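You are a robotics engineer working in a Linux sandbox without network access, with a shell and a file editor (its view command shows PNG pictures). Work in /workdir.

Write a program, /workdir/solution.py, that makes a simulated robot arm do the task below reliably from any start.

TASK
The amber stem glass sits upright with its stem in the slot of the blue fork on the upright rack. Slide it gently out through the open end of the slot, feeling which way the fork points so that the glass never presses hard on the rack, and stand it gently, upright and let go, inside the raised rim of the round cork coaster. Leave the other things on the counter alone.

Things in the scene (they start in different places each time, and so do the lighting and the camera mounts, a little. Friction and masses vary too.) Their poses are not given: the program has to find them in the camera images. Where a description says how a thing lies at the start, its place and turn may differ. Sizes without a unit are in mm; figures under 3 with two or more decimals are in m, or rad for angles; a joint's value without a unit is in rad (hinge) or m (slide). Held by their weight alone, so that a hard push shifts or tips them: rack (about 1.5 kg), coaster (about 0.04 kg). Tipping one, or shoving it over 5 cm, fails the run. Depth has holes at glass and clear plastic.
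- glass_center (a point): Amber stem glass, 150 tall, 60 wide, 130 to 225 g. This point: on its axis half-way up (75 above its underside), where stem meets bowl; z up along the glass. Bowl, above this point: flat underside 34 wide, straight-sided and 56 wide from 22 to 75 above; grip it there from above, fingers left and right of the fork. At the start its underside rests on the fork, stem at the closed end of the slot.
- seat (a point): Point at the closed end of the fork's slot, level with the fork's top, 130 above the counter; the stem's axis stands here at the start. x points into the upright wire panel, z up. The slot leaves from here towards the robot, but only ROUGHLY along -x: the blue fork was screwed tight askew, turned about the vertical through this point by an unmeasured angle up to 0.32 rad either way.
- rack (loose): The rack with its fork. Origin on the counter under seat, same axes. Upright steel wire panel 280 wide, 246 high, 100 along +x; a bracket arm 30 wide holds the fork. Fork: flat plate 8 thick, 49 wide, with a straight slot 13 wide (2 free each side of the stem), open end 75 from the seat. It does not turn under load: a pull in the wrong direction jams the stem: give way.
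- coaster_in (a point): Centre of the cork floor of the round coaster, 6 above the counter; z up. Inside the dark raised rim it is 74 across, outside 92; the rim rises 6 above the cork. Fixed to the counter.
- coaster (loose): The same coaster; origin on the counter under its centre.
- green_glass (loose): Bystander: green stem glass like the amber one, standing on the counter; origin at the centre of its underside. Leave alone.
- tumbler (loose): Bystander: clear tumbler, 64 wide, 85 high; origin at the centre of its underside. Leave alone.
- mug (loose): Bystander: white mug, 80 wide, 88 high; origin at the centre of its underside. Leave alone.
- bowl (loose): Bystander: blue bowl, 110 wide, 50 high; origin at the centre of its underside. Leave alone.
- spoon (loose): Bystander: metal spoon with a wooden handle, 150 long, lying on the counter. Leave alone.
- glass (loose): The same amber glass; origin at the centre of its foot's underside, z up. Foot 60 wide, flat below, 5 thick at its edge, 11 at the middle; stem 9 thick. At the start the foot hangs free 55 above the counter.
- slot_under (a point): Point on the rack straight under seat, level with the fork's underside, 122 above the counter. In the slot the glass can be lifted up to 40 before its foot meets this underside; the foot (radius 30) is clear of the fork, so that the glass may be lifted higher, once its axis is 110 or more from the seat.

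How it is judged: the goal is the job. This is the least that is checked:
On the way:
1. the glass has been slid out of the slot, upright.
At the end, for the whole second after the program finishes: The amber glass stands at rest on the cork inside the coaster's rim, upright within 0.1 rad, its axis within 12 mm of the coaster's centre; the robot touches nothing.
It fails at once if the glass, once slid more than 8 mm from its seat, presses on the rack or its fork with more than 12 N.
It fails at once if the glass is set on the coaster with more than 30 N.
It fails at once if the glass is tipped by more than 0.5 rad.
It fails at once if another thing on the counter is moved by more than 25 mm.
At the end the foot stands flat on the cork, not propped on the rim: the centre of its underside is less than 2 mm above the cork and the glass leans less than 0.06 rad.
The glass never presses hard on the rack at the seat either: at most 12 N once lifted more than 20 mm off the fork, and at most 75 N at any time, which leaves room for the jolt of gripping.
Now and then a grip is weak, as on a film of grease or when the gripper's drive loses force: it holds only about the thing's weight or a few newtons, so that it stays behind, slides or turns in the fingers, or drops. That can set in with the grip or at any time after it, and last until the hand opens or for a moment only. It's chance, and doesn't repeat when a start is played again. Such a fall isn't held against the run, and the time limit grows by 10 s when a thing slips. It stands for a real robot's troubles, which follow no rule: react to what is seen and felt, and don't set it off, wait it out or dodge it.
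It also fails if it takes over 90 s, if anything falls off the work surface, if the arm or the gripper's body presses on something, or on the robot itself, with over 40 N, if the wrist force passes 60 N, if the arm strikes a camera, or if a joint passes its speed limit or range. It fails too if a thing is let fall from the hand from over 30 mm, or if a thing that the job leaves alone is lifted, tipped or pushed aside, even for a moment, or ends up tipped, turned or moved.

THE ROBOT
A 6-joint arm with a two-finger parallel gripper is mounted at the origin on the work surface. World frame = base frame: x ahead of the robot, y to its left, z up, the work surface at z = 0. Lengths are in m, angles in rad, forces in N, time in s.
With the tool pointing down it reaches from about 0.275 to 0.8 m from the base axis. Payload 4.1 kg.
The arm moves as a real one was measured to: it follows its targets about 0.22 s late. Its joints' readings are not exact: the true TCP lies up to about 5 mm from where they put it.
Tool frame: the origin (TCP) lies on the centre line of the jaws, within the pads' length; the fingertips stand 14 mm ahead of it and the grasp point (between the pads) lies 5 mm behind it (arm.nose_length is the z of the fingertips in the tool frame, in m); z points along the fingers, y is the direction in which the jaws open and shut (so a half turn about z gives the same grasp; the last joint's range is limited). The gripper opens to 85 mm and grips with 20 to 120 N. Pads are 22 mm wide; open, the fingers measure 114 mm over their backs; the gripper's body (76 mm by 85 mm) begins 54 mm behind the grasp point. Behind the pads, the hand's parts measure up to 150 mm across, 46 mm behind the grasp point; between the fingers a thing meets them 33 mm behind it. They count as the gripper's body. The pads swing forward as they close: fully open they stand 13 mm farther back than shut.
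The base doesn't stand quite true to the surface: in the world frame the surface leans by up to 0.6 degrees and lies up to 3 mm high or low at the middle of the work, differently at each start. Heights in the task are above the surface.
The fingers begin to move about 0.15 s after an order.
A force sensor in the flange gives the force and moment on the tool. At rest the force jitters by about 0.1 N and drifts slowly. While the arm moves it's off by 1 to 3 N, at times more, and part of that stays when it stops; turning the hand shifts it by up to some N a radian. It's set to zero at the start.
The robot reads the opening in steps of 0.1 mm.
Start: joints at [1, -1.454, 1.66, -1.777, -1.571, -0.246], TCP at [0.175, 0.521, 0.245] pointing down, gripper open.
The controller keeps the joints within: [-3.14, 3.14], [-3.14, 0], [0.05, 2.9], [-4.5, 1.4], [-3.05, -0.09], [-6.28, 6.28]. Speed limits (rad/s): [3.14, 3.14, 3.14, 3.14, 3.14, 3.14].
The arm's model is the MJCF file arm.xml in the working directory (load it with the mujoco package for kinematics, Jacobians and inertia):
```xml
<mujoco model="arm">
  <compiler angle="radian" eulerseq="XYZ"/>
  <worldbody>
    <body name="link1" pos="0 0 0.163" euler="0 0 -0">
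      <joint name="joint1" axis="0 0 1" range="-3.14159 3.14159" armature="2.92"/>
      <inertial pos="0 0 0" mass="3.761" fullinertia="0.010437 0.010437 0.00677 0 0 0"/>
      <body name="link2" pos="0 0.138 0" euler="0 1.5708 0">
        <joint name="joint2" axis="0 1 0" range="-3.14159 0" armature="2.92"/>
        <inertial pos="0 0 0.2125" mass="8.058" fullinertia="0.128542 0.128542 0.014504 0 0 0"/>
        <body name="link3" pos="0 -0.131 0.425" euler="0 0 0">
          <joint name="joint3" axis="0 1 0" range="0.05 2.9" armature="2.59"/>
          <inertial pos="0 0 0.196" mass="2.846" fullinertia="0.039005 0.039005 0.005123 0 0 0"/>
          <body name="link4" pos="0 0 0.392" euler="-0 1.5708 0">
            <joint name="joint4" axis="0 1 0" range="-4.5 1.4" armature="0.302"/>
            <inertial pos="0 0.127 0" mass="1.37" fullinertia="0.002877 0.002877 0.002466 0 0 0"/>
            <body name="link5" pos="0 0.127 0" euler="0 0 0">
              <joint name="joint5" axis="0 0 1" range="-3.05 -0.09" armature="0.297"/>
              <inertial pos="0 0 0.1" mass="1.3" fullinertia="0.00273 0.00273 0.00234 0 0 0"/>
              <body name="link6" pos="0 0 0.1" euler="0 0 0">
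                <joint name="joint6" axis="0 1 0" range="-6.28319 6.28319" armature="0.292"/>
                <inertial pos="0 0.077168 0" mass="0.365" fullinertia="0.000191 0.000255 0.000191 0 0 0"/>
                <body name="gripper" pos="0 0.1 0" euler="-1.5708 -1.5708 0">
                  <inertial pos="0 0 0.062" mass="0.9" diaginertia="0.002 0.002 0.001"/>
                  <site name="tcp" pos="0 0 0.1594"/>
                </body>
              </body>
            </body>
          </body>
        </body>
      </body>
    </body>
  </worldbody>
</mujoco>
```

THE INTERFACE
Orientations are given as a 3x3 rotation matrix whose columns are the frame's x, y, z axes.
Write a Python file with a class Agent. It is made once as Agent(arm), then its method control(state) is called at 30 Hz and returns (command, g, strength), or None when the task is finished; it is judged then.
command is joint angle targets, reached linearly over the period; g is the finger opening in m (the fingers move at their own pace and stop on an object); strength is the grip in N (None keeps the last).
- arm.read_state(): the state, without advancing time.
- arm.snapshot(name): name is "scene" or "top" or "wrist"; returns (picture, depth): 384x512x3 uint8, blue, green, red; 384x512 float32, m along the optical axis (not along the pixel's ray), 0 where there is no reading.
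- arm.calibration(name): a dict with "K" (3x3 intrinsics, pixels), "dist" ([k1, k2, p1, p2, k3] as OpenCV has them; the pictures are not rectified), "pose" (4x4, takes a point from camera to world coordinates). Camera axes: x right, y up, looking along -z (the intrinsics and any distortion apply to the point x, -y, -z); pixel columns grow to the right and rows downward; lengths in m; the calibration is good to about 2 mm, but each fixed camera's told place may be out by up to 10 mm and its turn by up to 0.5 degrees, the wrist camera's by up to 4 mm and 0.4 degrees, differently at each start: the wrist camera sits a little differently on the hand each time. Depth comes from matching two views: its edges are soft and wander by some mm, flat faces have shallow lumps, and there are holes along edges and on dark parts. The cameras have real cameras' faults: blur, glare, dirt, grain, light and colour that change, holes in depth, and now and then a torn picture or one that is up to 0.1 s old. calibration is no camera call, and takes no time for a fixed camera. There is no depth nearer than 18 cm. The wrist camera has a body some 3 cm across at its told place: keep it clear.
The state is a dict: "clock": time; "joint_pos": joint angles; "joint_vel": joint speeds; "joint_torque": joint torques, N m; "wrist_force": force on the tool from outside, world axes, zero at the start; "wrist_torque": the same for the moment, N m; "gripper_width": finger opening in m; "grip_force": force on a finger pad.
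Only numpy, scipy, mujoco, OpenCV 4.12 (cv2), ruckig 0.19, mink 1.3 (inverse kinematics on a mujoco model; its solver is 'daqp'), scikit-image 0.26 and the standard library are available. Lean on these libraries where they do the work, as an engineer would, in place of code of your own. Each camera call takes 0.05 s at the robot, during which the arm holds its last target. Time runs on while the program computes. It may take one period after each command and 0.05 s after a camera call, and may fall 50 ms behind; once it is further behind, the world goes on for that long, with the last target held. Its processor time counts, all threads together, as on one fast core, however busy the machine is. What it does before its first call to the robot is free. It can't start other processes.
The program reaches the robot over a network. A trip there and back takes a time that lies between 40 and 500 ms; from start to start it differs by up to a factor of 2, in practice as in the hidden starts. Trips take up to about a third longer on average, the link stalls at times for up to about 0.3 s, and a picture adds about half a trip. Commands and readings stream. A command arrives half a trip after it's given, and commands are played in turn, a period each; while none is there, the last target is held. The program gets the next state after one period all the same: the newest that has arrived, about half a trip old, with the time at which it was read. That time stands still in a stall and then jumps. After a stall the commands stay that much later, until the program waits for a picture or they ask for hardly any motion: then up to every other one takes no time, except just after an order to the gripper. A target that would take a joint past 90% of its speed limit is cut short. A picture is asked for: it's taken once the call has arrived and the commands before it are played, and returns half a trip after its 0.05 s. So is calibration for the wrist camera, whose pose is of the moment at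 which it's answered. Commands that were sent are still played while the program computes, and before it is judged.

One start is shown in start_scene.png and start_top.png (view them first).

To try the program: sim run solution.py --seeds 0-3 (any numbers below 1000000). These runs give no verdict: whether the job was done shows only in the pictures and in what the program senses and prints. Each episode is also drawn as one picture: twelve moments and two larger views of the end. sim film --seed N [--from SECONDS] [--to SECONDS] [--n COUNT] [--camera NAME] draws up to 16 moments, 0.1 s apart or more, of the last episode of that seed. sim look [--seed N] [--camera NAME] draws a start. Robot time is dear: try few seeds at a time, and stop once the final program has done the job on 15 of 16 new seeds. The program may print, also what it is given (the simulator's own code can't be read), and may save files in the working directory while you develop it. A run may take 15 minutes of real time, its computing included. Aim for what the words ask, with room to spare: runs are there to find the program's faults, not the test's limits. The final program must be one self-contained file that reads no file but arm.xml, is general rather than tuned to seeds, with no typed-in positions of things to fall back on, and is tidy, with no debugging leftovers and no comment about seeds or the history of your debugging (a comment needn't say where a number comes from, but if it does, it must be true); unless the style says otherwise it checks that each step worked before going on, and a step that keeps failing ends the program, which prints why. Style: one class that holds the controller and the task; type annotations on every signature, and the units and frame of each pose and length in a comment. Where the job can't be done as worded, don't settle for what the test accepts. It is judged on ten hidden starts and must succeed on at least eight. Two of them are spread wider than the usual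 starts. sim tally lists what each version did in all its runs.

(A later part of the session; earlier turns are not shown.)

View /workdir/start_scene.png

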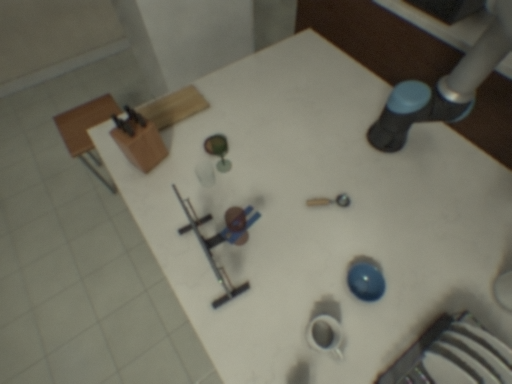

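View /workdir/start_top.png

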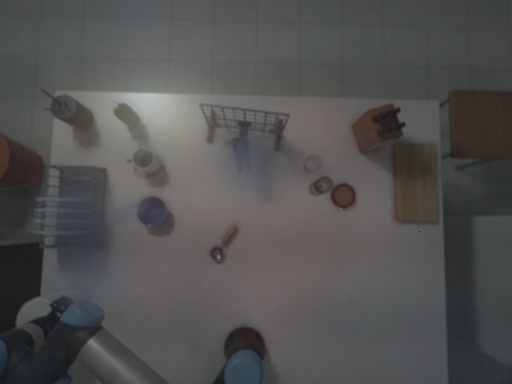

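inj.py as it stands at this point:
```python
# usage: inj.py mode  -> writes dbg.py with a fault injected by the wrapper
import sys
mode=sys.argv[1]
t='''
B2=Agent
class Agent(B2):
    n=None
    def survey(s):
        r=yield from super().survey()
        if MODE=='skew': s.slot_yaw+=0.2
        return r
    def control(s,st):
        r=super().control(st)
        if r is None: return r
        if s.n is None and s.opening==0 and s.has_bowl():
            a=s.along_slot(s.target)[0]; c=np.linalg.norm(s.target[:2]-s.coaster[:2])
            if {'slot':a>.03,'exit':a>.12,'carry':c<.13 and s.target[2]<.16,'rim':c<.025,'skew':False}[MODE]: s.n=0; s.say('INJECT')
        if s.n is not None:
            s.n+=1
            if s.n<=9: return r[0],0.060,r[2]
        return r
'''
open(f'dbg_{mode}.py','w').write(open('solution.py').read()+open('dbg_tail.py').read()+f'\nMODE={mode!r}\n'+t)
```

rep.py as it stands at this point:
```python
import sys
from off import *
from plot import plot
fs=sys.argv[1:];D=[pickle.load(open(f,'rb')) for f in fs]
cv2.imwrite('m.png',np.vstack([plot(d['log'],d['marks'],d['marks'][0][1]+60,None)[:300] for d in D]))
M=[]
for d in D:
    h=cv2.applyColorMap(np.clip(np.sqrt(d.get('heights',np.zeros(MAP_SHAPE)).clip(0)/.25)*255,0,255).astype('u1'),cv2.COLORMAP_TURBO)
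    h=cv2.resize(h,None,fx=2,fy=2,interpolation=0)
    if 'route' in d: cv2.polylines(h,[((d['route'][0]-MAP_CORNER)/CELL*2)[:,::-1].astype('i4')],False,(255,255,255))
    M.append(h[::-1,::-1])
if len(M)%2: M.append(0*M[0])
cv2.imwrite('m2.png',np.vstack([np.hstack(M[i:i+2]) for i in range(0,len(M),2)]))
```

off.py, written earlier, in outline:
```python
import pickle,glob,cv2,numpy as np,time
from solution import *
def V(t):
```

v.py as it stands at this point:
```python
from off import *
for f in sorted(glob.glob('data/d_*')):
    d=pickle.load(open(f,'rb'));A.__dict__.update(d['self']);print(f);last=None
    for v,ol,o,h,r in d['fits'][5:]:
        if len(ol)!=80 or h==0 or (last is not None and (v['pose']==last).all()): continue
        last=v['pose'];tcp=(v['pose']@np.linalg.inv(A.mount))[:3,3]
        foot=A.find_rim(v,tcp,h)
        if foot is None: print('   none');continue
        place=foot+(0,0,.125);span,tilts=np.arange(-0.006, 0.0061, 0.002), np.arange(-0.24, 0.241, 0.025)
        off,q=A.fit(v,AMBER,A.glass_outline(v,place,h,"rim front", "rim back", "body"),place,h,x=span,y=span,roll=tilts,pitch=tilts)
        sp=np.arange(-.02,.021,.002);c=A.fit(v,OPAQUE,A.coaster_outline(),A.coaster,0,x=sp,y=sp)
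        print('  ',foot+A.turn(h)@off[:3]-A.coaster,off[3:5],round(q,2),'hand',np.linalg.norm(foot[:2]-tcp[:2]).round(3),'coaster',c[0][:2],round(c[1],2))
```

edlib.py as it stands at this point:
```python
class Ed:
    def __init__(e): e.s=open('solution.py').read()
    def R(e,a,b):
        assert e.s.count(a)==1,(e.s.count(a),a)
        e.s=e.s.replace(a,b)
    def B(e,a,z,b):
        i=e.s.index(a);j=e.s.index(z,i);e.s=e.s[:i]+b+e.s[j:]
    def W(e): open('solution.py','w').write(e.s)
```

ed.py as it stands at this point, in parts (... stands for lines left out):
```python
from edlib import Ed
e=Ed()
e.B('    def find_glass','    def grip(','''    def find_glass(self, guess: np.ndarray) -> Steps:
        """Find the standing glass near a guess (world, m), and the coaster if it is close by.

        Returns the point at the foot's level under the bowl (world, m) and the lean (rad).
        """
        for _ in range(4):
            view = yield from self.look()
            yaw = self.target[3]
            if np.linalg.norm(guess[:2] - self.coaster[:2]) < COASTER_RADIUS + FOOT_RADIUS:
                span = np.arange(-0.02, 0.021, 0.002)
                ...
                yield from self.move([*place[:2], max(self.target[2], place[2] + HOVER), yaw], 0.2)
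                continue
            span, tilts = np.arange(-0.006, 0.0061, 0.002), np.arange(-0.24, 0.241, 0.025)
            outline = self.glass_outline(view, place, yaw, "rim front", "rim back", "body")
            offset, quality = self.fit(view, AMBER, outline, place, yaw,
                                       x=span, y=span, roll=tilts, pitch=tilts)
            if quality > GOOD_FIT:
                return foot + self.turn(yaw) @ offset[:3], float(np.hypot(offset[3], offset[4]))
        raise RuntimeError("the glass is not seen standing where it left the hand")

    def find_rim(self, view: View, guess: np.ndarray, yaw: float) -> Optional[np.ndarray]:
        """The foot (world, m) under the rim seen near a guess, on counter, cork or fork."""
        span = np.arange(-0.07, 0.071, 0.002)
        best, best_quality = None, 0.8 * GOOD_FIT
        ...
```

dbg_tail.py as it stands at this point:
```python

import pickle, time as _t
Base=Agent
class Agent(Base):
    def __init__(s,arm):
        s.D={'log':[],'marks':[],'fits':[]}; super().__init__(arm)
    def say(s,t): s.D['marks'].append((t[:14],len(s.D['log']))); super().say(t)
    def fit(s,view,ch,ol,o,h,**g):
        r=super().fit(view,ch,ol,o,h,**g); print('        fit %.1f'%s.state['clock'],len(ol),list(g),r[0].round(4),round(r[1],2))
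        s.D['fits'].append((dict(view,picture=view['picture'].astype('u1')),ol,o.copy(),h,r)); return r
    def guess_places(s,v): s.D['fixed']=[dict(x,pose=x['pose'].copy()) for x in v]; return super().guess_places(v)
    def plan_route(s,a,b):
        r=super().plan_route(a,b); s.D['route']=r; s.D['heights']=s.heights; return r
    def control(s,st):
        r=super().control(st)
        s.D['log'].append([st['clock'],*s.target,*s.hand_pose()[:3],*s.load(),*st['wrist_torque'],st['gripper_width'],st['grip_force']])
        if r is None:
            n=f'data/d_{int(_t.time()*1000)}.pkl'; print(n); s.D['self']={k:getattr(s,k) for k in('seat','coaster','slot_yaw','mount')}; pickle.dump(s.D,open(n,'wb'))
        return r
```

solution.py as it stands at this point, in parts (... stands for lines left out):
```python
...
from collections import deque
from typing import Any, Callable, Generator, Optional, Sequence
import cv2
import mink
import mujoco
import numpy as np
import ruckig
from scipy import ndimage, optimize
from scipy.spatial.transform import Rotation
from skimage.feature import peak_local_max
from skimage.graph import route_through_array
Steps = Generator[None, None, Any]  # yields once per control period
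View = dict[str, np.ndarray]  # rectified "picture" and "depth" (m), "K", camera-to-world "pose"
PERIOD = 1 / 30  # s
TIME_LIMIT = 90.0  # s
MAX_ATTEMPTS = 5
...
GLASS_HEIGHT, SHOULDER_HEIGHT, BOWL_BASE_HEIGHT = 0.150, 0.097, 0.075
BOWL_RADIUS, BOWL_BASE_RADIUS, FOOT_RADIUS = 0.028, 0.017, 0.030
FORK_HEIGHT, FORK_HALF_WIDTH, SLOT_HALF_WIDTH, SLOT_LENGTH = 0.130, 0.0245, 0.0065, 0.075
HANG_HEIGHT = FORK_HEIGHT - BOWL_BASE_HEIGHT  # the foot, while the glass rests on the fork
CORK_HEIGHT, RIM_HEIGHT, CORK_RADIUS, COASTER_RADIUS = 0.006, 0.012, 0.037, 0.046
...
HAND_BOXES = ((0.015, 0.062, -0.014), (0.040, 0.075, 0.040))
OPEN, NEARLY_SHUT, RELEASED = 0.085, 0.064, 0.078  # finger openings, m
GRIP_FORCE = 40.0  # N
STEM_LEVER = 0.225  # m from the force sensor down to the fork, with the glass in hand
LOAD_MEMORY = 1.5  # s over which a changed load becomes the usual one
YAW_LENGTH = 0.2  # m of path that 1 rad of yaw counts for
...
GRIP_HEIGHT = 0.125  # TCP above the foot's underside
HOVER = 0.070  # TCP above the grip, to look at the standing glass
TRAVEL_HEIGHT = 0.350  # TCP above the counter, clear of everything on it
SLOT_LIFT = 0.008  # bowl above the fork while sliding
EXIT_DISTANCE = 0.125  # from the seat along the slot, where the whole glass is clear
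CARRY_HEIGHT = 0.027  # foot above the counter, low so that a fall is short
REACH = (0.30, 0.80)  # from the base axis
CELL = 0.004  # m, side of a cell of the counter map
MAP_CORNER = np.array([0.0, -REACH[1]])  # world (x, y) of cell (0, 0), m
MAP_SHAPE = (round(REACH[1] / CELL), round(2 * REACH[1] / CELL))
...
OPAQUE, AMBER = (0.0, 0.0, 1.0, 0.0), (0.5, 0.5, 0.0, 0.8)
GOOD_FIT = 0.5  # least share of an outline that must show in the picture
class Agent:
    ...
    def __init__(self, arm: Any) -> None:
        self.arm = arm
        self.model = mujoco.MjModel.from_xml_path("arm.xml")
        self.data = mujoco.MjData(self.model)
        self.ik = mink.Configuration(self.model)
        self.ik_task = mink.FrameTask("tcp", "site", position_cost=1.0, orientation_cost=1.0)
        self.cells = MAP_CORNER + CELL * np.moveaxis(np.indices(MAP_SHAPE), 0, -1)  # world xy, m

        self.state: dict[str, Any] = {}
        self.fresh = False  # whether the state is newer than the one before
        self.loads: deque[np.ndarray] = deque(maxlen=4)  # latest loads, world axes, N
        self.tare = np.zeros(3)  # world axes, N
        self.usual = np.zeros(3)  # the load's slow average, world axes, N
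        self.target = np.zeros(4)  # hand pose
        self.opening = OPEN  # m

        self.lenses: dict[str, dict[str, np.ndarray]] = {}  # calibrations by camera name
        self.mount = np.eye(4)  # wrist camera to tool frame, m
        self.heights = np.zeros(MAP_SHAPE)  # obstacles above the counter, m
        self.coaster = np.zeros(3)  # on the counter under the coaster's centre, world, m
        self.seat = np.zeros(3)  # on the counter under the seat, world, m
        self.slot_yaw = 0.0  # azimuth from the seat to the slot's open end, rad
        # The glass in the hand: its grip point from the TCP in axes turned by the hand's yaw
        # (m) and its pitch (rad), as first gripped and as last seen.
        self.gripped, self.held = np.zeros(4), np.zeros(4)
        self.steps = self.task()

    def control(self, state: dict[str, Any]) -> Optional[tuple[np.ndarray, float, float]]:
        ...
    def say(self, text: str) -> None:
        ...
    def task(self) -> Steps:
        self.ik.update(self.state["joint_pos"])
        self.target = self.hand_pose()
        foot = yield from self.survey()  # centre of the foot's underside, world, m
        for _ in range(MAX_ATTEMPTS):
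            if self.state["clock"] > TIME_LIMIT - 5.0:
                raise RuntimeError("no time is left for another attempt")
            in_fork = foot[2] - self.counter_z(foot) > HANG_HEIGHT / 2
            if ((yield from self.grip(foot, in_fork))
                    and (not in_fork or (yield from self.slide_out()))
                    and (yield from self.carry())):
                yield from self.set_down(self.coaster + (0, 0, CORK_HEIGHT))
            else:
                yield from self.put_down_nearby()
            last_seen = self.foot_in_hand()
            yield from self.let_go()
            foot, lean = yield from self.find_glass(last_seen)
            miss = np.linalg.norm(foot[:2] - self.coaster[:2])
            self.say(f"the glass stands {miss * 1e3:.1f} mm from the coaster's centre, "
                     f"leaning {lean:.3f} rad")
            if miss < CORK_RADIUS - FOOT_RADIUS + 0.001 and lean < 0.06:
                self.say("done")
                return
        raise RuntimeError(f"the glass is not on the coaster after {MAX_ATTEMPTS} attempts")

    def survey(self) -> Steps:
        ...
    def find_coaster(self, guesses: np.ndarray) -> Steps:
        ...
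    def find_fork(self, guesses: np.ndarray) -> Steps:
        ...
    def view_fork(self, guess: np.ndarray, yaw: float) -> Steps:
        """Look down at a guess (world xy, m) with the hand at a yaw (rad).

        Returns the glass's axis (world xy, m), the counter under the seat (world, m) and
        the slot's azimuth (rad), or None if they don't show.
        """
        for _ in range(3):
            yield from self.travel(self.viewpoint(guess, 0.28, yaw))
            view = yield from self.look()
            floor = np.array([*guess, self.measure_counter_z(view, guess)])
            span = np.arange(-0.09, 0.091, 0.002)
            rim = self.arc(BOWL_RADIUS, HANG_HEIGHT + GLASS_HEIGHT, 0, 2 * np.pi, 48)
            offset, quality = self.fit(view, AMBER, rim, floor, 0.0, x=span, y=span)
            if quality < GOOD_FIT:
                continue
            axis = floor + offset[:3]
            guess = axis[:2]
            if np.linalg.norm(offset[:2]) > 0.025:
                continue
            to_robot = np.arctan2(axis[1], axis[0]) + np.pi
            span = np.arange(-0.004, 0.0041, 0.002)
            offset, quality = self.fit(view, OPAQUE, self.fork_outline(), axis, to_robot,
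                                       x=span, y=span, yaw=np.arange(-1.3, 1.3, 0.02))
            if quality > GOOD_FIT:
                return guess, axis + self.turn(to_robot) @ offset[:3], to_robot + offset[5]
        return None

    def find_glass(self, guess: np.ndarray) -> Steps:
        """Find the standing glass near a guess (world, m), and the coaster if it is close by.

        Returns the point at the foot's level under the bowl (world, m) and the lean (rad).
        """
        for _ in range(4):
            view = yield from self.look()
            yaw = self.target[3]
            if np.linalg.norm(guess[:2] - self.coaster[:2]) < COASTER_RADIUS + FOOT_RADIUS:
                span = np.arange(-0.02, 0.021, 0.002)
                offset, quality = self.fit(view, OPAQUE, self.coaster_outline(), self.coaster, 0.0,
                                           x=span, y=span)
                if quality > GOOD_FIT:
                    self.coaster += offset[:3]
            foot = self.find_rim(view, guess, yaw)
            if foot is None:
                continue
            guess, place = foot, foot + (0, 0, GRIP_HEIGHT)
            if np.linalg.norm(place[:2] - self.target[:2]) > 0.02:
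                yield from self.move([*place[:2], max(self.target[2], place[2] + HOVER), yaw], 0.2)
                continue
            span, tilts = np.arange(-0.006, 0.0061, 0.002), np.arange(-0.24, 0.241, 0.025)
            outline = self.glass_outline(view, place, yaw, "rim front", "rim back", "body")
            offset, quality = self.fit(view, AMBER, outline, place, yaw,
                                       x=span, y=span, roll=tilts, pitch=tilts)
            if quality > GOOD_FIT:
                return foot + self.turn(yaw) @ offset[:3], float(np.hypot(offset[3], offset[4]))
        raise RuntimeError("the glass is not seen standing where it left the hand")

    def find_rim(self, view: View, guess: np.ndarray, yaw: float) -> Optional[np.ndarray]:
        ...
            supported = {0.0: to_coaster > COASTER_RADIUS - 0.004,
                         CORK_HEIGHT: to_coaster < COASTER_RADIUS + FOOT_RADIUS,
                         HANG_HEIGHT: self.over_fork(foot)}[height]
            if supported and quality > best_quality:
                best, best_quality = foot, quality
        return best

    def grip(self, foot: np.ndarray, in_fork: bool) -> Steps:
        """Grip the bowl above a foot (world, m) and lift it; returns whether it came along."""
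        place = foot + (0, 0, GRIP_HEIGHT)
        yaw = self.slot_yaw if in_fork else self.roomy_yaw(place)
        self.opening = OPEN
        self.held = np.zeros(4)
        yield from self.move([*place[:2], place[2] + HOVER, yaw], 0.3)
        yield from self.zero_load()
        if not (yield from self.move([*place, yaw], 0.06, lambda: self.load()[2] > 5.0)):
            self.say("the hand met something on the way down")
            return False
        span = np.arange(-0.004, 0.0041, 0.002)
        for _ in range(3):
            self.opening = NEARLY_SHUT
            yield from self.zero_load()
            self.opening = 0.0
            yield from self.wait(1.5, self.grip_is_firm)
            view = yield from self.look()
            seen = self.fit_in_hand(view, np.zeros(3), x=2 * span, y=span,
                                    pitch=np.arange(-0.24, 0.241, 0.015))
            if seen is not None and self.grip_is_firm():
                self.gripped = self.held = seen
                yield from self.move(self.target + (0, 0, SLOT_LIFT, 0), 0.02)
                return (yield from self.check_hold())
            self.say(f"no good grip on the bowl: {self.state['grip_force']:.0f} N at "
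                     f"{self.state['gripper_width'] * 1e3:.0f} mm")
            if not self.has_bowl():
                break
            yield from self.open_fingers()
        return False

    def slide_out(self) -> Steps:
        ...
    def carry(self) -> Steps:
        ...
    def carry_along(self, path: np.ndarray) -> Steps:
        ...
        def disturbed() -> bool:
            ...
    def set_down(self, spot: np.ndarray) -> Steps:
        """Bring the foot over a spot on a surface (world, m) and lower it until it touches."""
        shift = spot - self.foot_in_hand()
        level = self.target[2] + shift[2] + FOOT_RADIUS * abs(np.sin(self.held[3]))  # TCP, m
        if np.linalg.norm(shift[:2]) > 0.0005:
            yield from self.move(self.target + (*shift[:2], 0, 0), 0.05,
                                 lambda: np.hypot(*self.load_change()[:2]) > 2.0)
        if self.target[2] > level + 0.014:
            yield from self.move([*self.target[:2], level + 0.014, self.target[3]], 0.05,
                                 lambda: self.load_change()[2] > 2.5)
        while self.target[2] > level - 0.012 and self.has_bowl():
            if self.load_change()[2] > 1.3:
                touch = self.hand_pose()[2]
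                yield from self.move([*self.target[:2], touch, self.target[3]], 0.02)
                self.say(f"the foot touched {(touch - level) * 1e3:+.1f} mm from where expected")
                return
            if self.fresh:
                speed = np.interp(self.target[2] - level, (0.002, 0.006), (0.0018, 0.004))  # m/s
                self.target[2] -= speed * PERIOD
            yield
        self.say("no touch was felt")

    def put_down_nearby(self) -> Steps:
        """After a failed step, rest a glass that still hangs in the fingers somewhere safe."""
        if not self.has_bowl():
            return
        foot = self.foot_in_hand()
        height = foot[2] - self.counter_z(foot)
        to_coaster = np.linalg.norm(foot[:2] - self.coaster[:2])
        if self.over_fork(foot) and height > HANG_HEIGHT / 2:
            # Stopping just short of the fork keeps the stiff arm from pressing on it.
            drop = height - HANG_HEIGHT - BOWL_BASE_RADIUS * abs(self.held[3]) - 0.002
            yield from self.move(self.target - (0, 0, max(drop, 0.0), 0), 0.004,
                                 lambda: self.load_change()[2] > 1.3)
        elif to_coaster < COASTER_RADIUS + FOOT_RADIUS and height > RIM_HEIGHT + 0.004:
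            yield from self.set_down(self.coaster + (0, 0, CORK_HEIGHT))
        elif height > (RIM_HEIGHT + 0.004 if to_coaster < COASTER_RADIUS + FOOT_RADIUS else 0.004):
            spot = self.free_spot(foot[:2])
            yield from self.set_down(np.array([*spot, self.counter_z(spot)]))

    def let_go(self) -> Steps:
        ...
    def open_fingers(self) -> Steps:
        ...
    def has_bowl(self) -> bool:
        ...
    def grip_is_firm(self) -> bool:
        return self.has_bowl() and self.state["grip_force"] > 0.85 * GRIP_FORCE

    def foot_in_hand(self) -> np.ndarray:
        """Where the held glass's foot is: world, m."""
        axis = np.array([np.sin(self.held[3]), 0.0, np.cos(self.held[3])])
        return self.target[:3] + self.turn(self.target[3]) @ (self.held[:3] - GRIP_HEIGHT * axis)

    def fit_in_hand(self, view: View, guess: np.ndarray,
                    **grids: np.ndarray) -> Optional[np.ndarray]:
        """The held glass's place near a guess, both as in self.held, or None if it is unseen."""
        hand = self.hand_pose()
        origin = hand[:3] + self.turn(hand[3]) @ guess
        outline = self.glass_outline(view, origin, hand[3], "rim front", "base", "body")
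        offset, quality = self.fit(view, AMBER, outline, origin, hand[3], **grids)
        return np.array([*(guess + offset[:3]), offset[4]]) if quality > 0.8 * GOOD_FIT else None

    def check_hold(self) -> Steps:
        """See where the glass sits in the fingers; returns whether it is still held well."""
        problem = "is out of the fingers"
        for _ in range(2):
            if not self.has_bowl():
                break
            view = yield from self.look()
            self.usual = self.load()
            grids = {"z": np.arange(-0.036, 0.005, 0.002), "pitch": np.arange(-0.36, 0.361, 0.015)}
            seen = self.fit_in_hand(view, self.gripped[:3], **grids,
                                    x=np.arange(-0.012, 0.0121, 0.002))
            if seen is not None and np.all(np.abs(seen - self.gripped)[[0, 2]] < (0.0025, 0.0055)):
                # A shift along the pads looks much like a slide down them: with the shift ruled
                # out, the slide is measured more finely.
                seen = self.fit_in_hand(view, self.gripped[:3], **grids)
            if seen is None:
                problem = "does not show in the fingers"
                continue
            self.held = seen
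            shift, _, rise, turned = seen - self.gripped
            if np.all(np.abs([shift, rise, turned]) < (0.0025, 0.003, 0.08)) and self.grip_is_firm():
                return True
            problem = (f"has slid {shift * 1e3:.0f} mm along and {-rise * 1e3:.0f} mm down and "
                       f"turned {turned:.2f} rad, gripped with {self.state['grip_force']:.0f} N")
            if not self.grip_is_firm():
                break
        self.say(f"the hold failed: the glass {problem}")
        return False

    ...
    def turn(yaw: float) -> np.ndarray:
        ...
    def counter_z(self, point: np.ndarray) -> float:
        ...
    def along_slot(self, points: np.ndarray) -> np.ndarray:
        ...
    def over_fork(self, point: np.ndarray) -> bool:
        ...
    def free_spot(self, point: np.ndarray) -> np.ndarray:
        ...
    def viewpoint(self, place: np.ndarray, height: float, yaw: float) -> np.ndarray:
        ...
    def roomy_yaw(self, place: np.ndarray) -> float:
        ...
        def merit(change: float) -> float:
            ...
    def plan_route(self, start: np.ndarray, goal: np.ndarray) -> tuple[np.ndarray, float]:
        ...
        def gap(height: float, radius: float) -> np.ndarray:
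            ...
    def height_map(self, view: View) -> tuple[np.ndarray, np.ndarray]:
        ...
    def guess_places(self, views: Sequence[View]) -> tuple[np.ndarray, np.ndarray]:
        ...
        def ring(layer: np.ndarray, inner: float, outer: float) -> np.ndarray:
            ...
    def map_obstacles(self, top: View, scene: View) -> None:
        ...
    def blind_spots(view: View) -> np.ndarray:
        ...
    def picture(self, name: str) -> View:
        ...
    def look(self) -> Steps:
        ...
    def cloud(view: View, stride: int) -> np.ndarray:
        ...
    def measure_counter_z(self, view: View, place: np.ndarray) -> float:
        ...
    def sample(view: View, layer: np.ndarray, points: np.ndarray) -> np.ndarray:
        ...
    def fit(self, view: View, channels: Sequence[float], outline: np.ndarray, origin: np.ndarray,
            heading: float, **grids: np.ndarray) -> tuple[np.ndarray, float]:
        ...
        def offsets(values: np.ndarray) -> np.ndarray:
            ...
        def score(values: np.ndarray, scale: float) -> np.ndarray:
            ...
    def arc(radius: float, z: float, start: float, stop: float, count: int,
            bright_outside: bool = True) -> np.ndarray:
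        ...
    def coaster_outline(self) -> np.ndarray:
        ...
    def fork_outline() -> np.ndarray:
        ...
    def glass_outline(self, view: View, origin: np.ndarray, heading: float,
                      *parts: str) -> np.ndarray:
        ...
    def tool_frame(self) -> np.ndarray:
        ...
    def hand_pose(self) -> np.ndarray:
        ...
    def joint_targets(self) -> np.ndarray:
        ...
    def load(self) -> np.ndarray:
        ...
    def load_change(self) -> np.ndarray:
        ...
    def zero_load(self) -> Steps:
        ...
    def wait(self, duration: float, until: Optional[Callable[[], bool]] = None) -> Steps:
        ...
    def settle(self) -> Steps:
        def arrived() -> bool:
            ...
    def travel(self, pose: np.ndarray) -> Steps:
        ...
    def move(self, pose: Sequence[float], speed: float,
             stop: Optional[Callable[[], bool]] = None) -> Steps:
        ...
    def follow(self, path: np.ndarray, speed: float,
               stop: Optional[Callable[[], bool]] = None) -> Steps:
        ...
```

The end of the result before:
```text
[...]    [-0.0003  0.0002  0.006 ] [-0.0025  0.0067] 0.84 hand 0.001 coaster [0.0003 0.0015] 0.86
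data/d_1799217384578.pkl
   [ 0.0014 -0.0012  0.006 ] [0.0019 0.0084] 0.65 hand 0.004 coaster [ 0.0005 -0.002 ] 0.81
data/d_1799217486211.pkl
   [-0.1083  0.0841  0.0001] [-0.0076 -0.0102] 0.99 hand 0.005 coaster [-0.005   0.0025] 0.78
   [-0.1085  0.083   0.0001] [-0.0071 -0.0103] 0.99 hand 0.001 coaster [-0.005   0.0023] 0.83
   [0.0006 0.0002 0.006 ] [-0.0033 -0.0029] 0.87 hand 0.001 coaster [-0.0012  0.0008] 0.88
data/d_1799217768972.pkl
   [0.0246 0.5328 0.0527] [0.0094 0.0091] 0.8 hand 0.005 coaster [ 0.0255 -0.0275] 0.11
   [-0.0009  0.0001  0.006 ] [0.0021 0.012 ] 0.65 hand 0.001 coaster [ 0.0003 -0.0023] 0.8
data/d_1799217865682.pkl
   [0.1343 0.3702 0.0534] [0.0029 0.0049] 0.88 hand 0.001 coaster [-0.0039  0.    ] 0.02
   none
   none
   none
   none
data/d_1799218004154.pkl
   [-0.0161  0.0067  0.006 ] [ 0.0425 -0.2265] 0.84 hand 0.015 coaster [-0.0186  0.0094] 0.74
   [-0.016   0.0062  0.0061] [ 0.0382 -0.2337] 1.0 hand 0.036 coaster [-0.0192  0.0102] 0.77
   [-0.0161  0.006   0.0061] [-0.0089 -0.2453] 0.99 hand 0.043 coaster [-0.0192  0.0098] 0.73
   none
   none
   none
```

```bash
cd /workdir; sed -i 's/np.arange(-0.24, 0.241, 0.025)/np.arange(-0.3, 0.301, 0.03)/; s/pitch=np.arange(-0.24, 0.241, 0.015)/pitch=np.arange(-0.3, 0.301, 0.015)/' solution.py; for m in rim skew; do python inj.py $m; done
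(sim run dbg_rim.py --seeds 15-16; sim run dbg_skew.py --seeds 17) | grep -v "  fit" | cut -c1-170; python rep.py $(ls data/d_* | tail -3)
```

View /workdir/m.png

```text
seed 15: stopped at 95.21 s: the program stopped with an error, or used up its computing time (95.21 s, 6.57 s of it while the program computed)
  peaks (forces smoothed over 0.04 s; joint_speed as a share of its limit): {'wrist_N': 4.64, 'joint_speed': 0.55}
  printed:
    Traceback (most recent call last):
      File "/workdir/dbg_rim.py", line 890, in control
        r=super().control(st)
      File "/workdir/dbg_rim.py", line 877, in control
        n=f'data/d_{int(_t.time()*1000)}.pkl'; print(n); s.D['self']={k:getattr(s,k) for k in('seat','coaster','slot_yaw','mount')}; pickle.dump(s.D,open(n,'wb'))
                                                                                                                                     ~~~~~~~~~~~^^^^^^^^^^^^^^^^^^
    OSError: [Errno 27] File too large
     14.6 s  coaster at [ 0.53  -0.213 -0.004], seat at [ 0.598  0.024 -0.002], slot towards 2.668 rad
     19.1 s  no good grip on the bowl: 4 N at 54 mm
     27.9 s  stem is out of the slot; it pressed with at most 0.1 N and steered by 0.000 rad
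     28.9 s  carrying the glass 27 mm above the counter
     40.5 s  INJECT
     43.4 s  the hold failed: the glass has slid 4 mm along and 14 mm down and turned -0.09 rad, gripped with 45 N
     48.7 s  the glass stands 3.1 mm from the coaster's centre, leaning 0.246 rad
     55.0 s  the hold failed: the glass has slid -3 mm along and 13 mm down and turned -0.08 rad, gripped with 44 N
     57.4 s  the glass stands 3.8 mm from the coaster's centre, leaning 0.239 rad
     63.5 s  the hold failed: the glass has slid -6 mm along and 30 mm down and turned -0.01 rad, gripped with 44 N
     65.9 s  the glass stands 3.5 mm from the coaster's centre, leaning 0.227 rad
     72.2 s  the hold failed: the glass has slid -5 mm along and 19 mm down and turned -0.10 rad, gripped with 42 N
     74.8 s  the glass stands 3.5 mm from the coaster's centre, leaning 0.218 rad
     79.2 s  no good grip on the bowl: 8 N at 54 mm
     81.9 s  carrying the glass 27 mm above the counter
     91.5 s  the foot touched -2.3 mm from where expected
     95.2 s  the glass stands 3.7 mm from the coaster's centre, leaning 0.013 rad
     95.2 s  done
    data/d_1799218385636.pkl
seed 16: ran (76.61 s, 6.72 s of it while the program computed)
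  peaks (forces smoothed over 0.04 s; joint_speed as a share of its limit): {'wrist_N': 7.79, 'joint_speed': 0.54}
  printed:
     13.0 s  coaster at [ 0.557 -0.224  0.002], seat at [ 0.621 -0.042  0.001], slot towards 3.132 rad
     24.9 s  stem is out of the slot; it pressed with at most 0.2 N and steered by 0.000 rad
     25.9 s  carrying the glass 27 mm above the counter
     29.8 s  INJECT
     34.6 s  the hold failed: the glass has slid -3 mm along and 22 mm down and turned -0.06 rad, gripped with 41 N
     39.9 s  the glass stands 3.5 mm from the coaster's centre, leaning 0.239 rad
     46.2 s  the hold failed: the glass has slid -4 mm along and 12 mm down and turned -0.03 rad, gripped with 41 N
     48.5 s  the glass stands 4.0 mm from the coaster's centre, leaning 0.225 rad
     54.5 s  the hold failed: the glass has slid -4 mm along and 13 mm down and turned -0.03 rad, gripped with 41 N
     56.7 s  the glass stands 4.3 mm from the coaster's centre, leaning 0.220 rad
     60.9 s  no good grip on the bowl: 40 N at 58 mm
     63.8 s  the hold failed: the glass has slid -5 mm along and 22 mm down and turned -0.04 rad, gripped with 41 N
     66.1 s  the glass stands 4.3 mm from the coaster's centre, leaning 0.206 rad
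     72.1 s  the hold failed: the glass has slid -3 mm along and 11 mm down and turned -0.00 rad, gripped with 41 N
     74.4 s  the glass stands 3.9 mm from the coaster's centre, leaning 0.201 rad
     74.4 s  gave up: the glass is not on the coaster after 5 attempts
    data/d_1799218356354.pkl
seed 15 drawn, picture: /workdir/pics/film_19_15.png
seed 16 drawn, picture: /workdir/pics/film_19_16.png
2 run
seed 17: ran (56.3 s, 3.02 s of it while the program computed)
  peaks (forces smoothed over 0.04 s; joint_speed as a share of its limit): {'wrist_N': 5.71, 'joint_speed': 0.55}
  printed:
     14.5 s  coaster at [ 0.5   -0.246  0.001], seat at [0.619 0.052 0.002], slot towards 2.910 rad
     19.1 s  no good grip on the bowl: 5 N at 54 mm
     30.4 s  stem is out of the slot; it pressed with at most 2.6 N and steered by -0.142 rad
     31.4 s  carrying the glass 27 mm above the counter
     52.0 s  the foot touched -0.3 mm from where expected
     54.1 s  the glass stands 0.6 mm from the coaster's centre, leaning 0.013 rad
     54.1 s  done
    data/d_1799218499617.pkl
seed 17 drawn, picture: /workdir/pics/film_20_17.png
1 run
Traceback (most recent call last):
  File "/workdir/rep.py", line 4, in <module>
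    fs=sys.argv[1:];D=[pickle.load(open(f,'rb')) for f in fs]
                       ~~~~~~~~~~~^^^^^^^^^^^^^^
_pickle.UnpicklingError: pickle data was truncated
```

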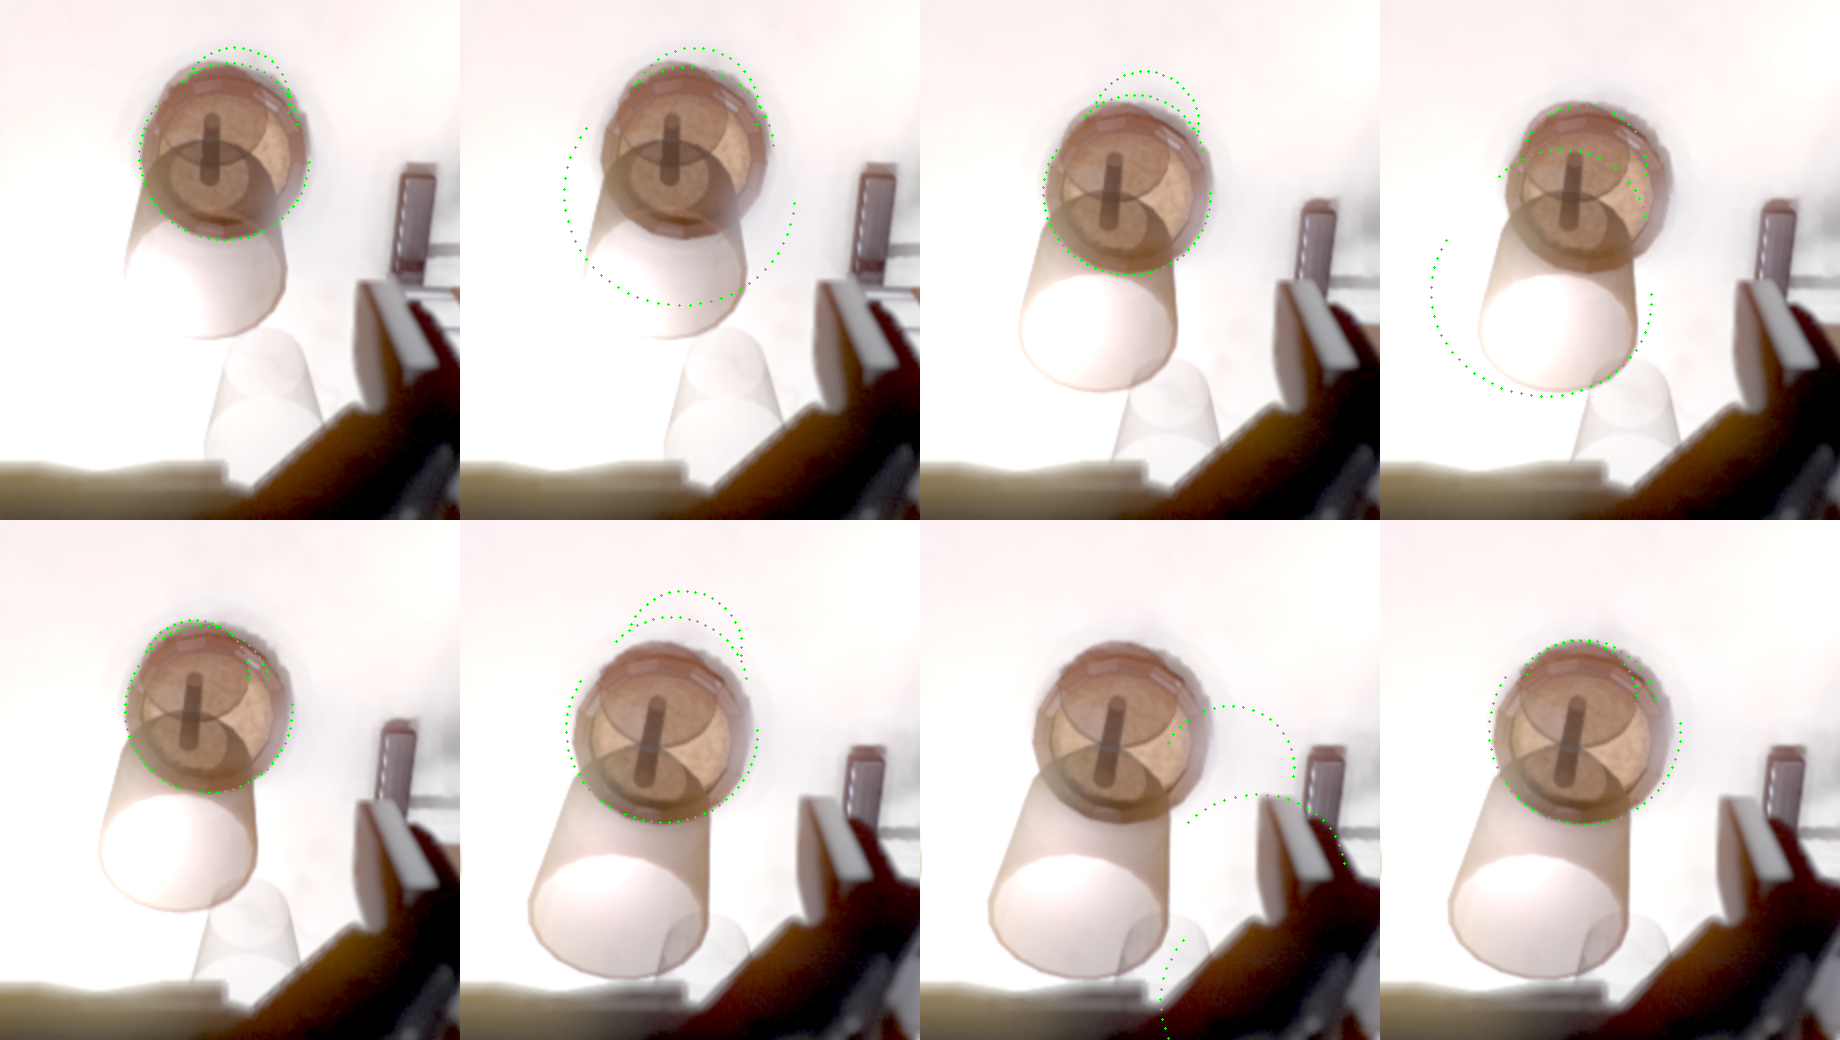

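```bash
cd /workdir; rm data/d_1799218385636.pkl; cat > v.py <<'E'
from off import *
d=pickle.load(open('data/d_1799218356354.pkl','rb'))
F=[f for f in d['fits'] if len(f[1])==72][9:]
for f in F[:12]: print(f[4])
im=[draw(*f[:4],f[4][0]) for f in F[:8]]
cv2.imwrite('m.png',np.vstack([np.hstack(im[:4]),np.hstack(im[4:])]))
for f in d['fits']:
    if len(f[1])==88: print(f[4])
E
python v.py; wc solution.py
```

View /workdir/m.png

```text
(array([-0.0037,  0.    , -0.012 ,  0.    , -0.2574,  0.    ]), 0.6821901798248291)
(array([-0.0013, -0.0026,  0.    ,  0.    , -0.2413,  0.    ]), 0.5759004950523376)
(array([-0.0039,  0.    , -0.013 ,  0.    , -0.2717,  0.    ]), 0.6747042536735535)
(array([-0.0038,  0.    , -0.0127,  0.    , -0.2722,  0.    ]), 0.6208752393722534)
(array([-0.0011, -0.0031,  0.    ,  0.    , -0.1892,  0.    ]), 0.38885048031806946)
(array([-0.0012, -0.0023,  0.    ,  0.    , -0.1962,  0.    ]), 0.4449250400066376)
(array([-0.0052,  0.    , -0.0208,  0.    , -0.2326,  0.    ]), 0.6095508337020874)
(array([-0.0054,  0.    , -0.0218,  0.    , -0.2345,  0.    ]), 0.6147706508636475)
(array([-0.0026, -0.0039,  0.    ,  0.    , -0.2773,  0.    ]), 0.5205103754997253)
(array([-0.0028,  0.    , -0.0118,  0.    , -0.2736,  0.    ]), 0.5910587310791016)
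(array([-0.0026,  0.    , -0.0108,  0.    , -0.2795,  0.    ]), 0.6701474785804749)
(array([ 0.0012, -0.0021,  0.    , -0.1652, -0.173 ,  0.    ]), 0.8931957483291626)
(array([ 0.0009, -0.0022,  0.    , -0.1683, -0.15  ,  0.    ]), 0.9428655505180359)
(array([ 0.0007, -0.0023,  0.    , -0.1726, -0.137 ,  0.    ]), 0.9396913647651672)
(array([ 0.0006, -0.0024,  0.    , -0.1733, -0.1117,  0.    ]), 0.9279682636260986)
(array([ 0.0003, -0.0026,  0.    , -0.1766, -0.0954,  0.    ]), 0.93548983335495)
  859  5280 46794 solution.py
```

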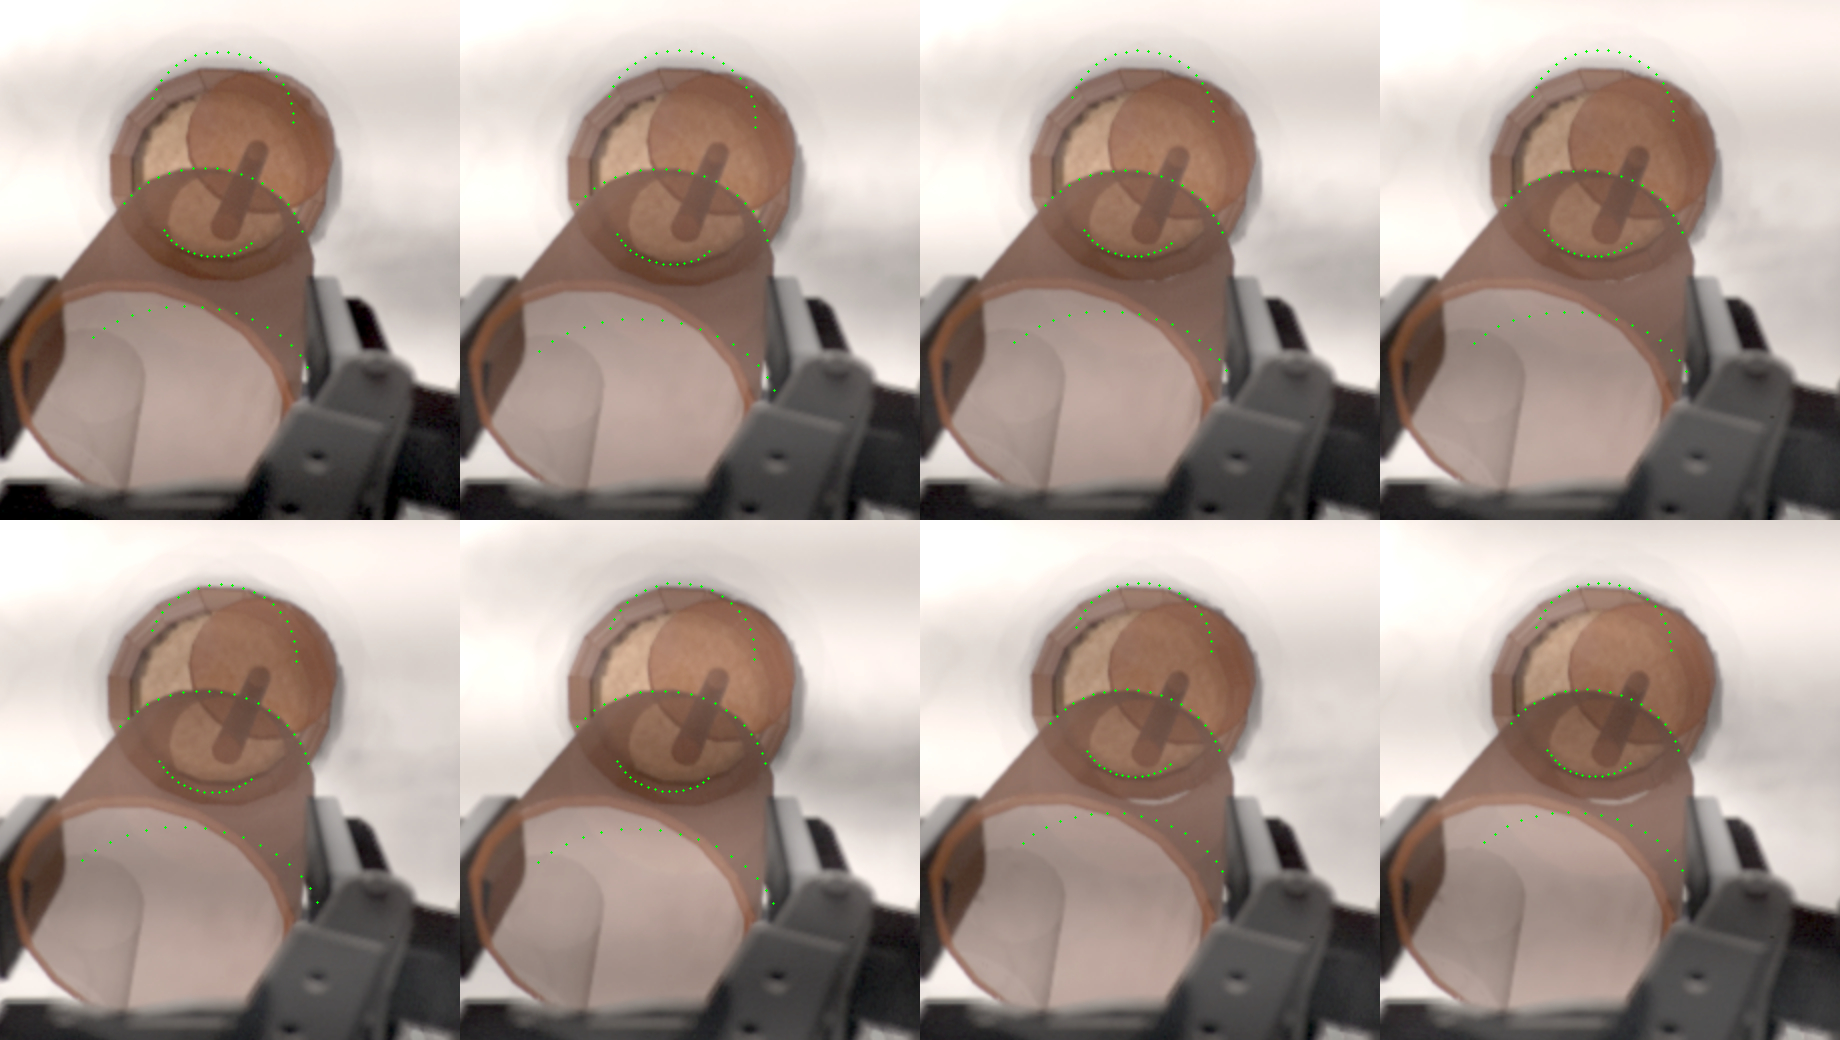

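```bash
cd /workdir; cat > ed.py <<'E'
from edlib import Ed
e=Ed()
e.R('''        # (m) and its pitch (rad), as first gripped and as last seen.
        self.gripped, self.held = np.zeros(4), np.zeros(4)''','''        # (x, y, z in m) and its roll and pitch there (rad), as first gripped and as last seen.
        self.gripped, self.held = np.zeros(5), np.zeros(5)''')
e.R('''        foot = yield from self.survey()  # centre of the foot's underside, world, m
''','''        foot = yield from self.survey()  # at the foot's level under the bowl, world, m
        axis = np.array([0.0, 0.0, 1.0])  # the glass's axis, world
''')
e.R('self.grip(foot, in_fork)','self.grip(foot, axis, in_fork)')
e.R('''            foot, lean = yield from self.find_glass(last_seen)
''','''            foot, axis = yield from self.find_glass(last_seen)
            lean = np.arccos(min(axis[2], 1.0))
''')
e.R("under the bowl (world, m) and the lean (rad).","under the bowl (world, m) and the glass's axis.")
e.R('''                return foot + self.turn(yaw) @ offset[:3], float(np.hypot(offset[3], offset[4]))''','''                return foot + self.turn(yaw) @ offset[:3], self.turn(yaw) @ self.axis(offset[3:5])''')
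e.R('''    def grip(self, foot: np.ndarray, in_fork: bool) -> Steps:
        """Grip the bowl above a foot (world, m) and lift it; returns whether it came along."""''','''    def grip(self, foot: np.ndarray, axis: np.ndarray, in_fork: bool) -> Steps:
        """Grip and lift the glass at a foot (world, m); returns whether it came along."""''')
e.R('''        self.held = np.zeros(4)
''','''        local = self.turn(yaw).T @ axis
        self.held = np.array([0, 0, 0, -np.arcsin(local[1]), np.arctan2(local[0], local[2])])
''')
e.R('''        span = np.arange(-0.004, 0.0041, 0.002)
        for _ in range(3):
            self.opening = NEARLY_SHUT''','''        span, tilts = np.arange(-0.004, 0.0041, 0.002), np.arange(-0.06, 0.061, 0.015)
        for _ in range(3):
            self.opening = NEARLY_SHUT''')
e.R('''self.fit_in_hand(view, np.zeros(3), x=2 * span, y=span,
                                    pitch=np.arange(-0.3, 0.301, 0.015))''','''self.fit_in_hand(view, np.zeros(3), x=2 * span, y=span,
                                    roll=self.held[3] + tilts, pitch=self.held[4] + tilts)''')
e.R('abs(np.sin(self.held[3]))','np.hypot(*self.held[3:])')
e.R('abs(self.held[3])','np.hypot(*self.held[3:])')
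e.B('''        axis = np.array([np.sin(self.held[3])''','    def fit_in_hand','''        foot = self.held[:3] - GRIP_HEIGHT * self.axis(self.held[3:])
        return self.target[:3] + self.turn(self.target[3]) @ foot

    @staticmethod
    def axis(tilt: np.ndarray) -> np.ndarray:
        """The upright axis after a roll and a pitch (rad)."""
        return Rotation.from_euler("xy", tilt).apply((0.0, 0.0, 1.0))

''')
e.R('''"""The held glass's place near a guess, both as in self.held, or None if it is unseen."""''','''"""The glass's place as in self.held, searched from a grip point (m), or None if unseen."""''')
e.R('np.array([*(guess + offset[:3]), offset[4]]) if','offset[:5] + (*guess, 0, 0) if')
e.R('''            grids = {"z": np.arange(-0.036, 0.005, 0.002), "pitch": np.arange(-0.36, 0.361, 0.015)}
''','''            grids = {"z": np.arange(-0.036, 0.005, 0.002), "roll": self.gripped[3:4],
                     "pitch": np.arange(-0.36, 0.361, 0.015)}
''')
e.R('''            shift, _, rise, turned = seen - self.gripped
''','''            shift, _, rise = (seen - self.gripped)[:3]
            turned = np.linalg.norm((seen - self.gripped)[3:])
''')
e.W()
E
python ed.py; sed -i "s/s.D\['fits'\].append((dict(view,picture=view\['picture'\].astype('u1')),ol,o.copy(),h,r)); return r/view.setdefault('small',dict(K=view['K'],pose=view['pose'],depth=view['depth'].astype('f2'),picture=view['picture'].astype('u1'))); s.D['fits'].append((view['small'],ol,o.copy(),h,r)); return r/" dbg_tail.py; python inj.py rim; sim run dbg_rim.py --seeds 15-16 | cut -c1-150 | grep -v "fit [0-9.]* \(48\|84\)"
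```

```text
seed 15: ran (70.21 s, 4.08 s of it while the program computed)
  peaks (forces smoothed over 0.04 s; joint_speed as a share of its limit): {'wrist_N': 9.74, 'joint_speed': 0.55}
  printed:
            fit 6.0 80 ['x', 'y'] [ 0.0022 -0.0031  0.      0.      0.      0.    ] 0.99
            fit 14.5 80 ['x', 'y'] [-0.0002  0.0054  0.      0.      0.      0.    ] 0.99
     14.5 s  coaster at [ 0.53  -0.213 -0.004], seat at [ 0.598  0.024 -0.002], slot towards 2.667 rad
            fit 19.1 72 ['x', 'y', 'roll', 'pitch'] [ 0.0007  0.0005  0.     -0.0031  0.      0.    ] 0.77
            fit 20.4 72 ['z', 'roll', 'pitch', 'x'] [-0.0006  0.     -0.0013 -0.0039 -0.0012  0.    ] 0.86
            fit 20.4 72 ['z', 'roll', 'pitch'] [ 0.      0.     -0.0001 -0.0049  0.0011  0.    ] 0.85
            fit 24.7 72 ['z', 'roll', 'pitch', 'x'] [-0.0001  0.     -0.0001 -0.0041  0.0004  0.    ] 0.97
            fit 24.7 72 ['z', 'roll', 'pitch'] [ 0.      0.      0.0001 -0.0034  0.0008  0.    ] 0.97
     26.6 s  stem is out of the slot; it pressed with at most 0.2 N and steered by 0.000 rad
     27.6 s  carrying the glass 27 mm above the counter
     39.2 s  INJECT
            fit 42.1 72 ['z', 'roll', 'pitch', 'x'] [ 0.008   0.     -0.0139  0.0036 -0.0395  0.    ] 0.86
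            fit 44.4 72 ['z', 'roll', 'pitch', 'x'] [ 0.0079  0.     -0.0142  0.0036 -0.0409  0.    ] 0.86
     44.4 s  the hold failed: the glass has slid 8 mm along and 14 mm down and turned 0.04 rad, gripped with 45 N
            fit 48.3 80 ['x', 'y'] [-0.003 -0.     0.     0.     0.     0.   ] 0.84
            fit 48.3 88 ['x', 'y', 'roll', 'pitch'] [-0.0017  0.0025  0.      0.0041  0.0796  0.    ] 0.7
     48.3 s  the glass stands 37.0 mm from the coaster's centre, leaning 0.080 rad
            fit 54.4 72 ['x', 'y', 'roll', 'pitch'] [ 0.0085 -0.0045  0.     -0.0371  0.0689  0.    ] 0.47
     54.4 s  no good grip on the bowl: 0 N at 0 mm
            fit 56.5 80 ['x', 'y'] [-0.0006  0.0004  0.      0.      0.      0.    ] 0.82
            fit 56.5 88 ['x', 'y', 'roll', 'pitch'] [-1.000e-04  2.000e-03  0.000e+00  3.590e-02  1.767e-01  0.000e+00] 0.51
     56.5 s  the glass stands 43.6 mm from the coaster's centre, leaning 0.180 rad
            fit 62.0 72 ['x', 'y', 'roll', 'pitch'] [ 0.0057 -0.0024  0.      0.1124  0.2168  0.    ] 0.48
     62.0 s  no good grip on the bowl: 0 N at 0 mm
            fit 64.1 80 ['x', 'y'] [-0.0003  0.0001  0.      0.      0.      0.    ] 0.8
            fit 64.5 80 ['x', 'y'] [-0. -0.  0.  0.  0.  0.] 0.8
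            fit 66.3 80 ['x', 'y'] [0.0012 0.0007 0.     0.     0.     0.    ] 0.88
     68.8 s  gave up: the glass is not seen standing where it left the hand
    data/d_1799218681945.pkl
seed 16: ran (57.79 s, 4.1 s of it while the program computed)
  peaks (forces smoothed over 0.04 s; joint_speed as a share of its limit): {'wrist_N': 6.87, 'joint_speed': 0.54}
  printed:
            fit 6.0 80 ['x', 'y'] [0.0063 0.0043 0.     0.     0.     0.    ] 0.99
            fit 13.0 80 ['x', 'y'] [-0.0075 -0.0061  0.      0.      0.      0.    ] 0.98
     13.0 s  coaster at [ 0.557 -0.224  0.002], seat at [ 0.621 -0.042  0.001], slot towards 3.133 rad
            fit 17.3 72 ['x', 'y', 'roll', 'pitch'] [-0.0002  0.0015  0.     -0.0002 -0.0033  0.    ] 0.71
            fit 18.6 72 ['z', 'roll', 'pitch', 'x'] [ 0.0002  0.      0.0003  0.0018 -0.0019  0.    ] 0.79
            fit 18.6 72 ['z', 'roll', 'pitch'] [ 0.      0.     -0.0001  0.0021 -0.0036  0.    ] 0.79
            fit 23.1 72 ['z', 'roll', 'pitch', 'x'] [ 0.0003  0.      0.0006 -0.0011 -0.0036  0.    ] 0.97
            fit 23.1 72 ['z', 'roll', 'pitch'] [ 0.      0.     -0.0002 -0.0011 -0.0047  0.    ] 0.97
     24.9 s  stem is out of the slot; it pressed with at most 0.2 N and steered by 0.000 rad
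     25.9 s  carrying the glass 27 mm above the counter
     29.7 s  INJECT
            fit 32.3 72 ['z', 'roll', 'pitch', 'x'] [ 0.0012  0.     -0.019  -0.0718 -0.0643  0.    ] 0.87
            fit 34.5 72 ['z', 'roll', 'pitch', 'x'] [ 0.0019  0.     -0.0169 -0.0738 -0.0594  0.    ] 0.82
     34.5 s  the hold failed: the glass has slid 2 mm along and 17 mm down and turned 0.09 rad, gripped with 41 N
            fit 38.5 80 ['x', 'y'] [-0.0105  0.0102  0.      0.      0.      0.    ] 0.75
            fit 38.5 88 ['x', 'y', 'roll', 'pitch'] [ 0.0006 -0.0004  0.     -0.0205 -0.0323  0.    ] 0.9
     38.5 s  the glass stands 22.6 mm from the coaster's centre, leaning 0.038 rad
            fit 42.9 72 ['x', 'y', 'roll', 'pitch'] [ 0.0005  0.0016  0.     -0.016  -0.0324  0.    ] 0.87
            fit 44.2 72 ['z', 'roll', 'pitch', 'x'] [ 0.0019  0.      0.0047 -0.0192 -0.0253  0.    ] 0.76
            fit 44.2 72 ['z', 'roll', 'pitch'] [ 0.      0.     -0.0004 -0.0149 -0.0382  0.    ] 0.79
     44.2 s  carrying the glass 27 mm above the counter
            fit 46.3 72 ['z', 'roll', 'pitch', 'x'] [ 0.0021  0.      0.0056 -0.0201 -0.0246  0.    ] 0.94
            fit 46.8 72 ['z', 'roll', 'pitch', 'x'] [ 0.0021  0.      0.0058 -0.0217 -0.0236  0.    ] 0.94
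     46.8 s  the hold failed: the glass has slid 2 mm along and -6 mm down and turned 0.01 rad, gripped with 42 N
     53.5 s  the foot touched -0.3 mm from where expected
            fit 55.7 80 ['x', 'y'] [ 0.0004 -0.0003  0.      0.      0.      0.    ] 0.88
            fit 55.7 88 ['x', 'y', 'roll', 'pitch'] [-0.0003 -0.      0.     -0.0018  0.0034  0.    ] 0.89
     55.7 s  the glass stands 0.8 mm from the coaster's centre, leaning 0.004 rad
     55.7 s  done
    data/d_1799218670083.pkl
seed 15 drawn, picture: /workdir/pics/film_22_15.png
seed 16 drawn, picture: /workdir/pics/film_22_16.png
2 run
```

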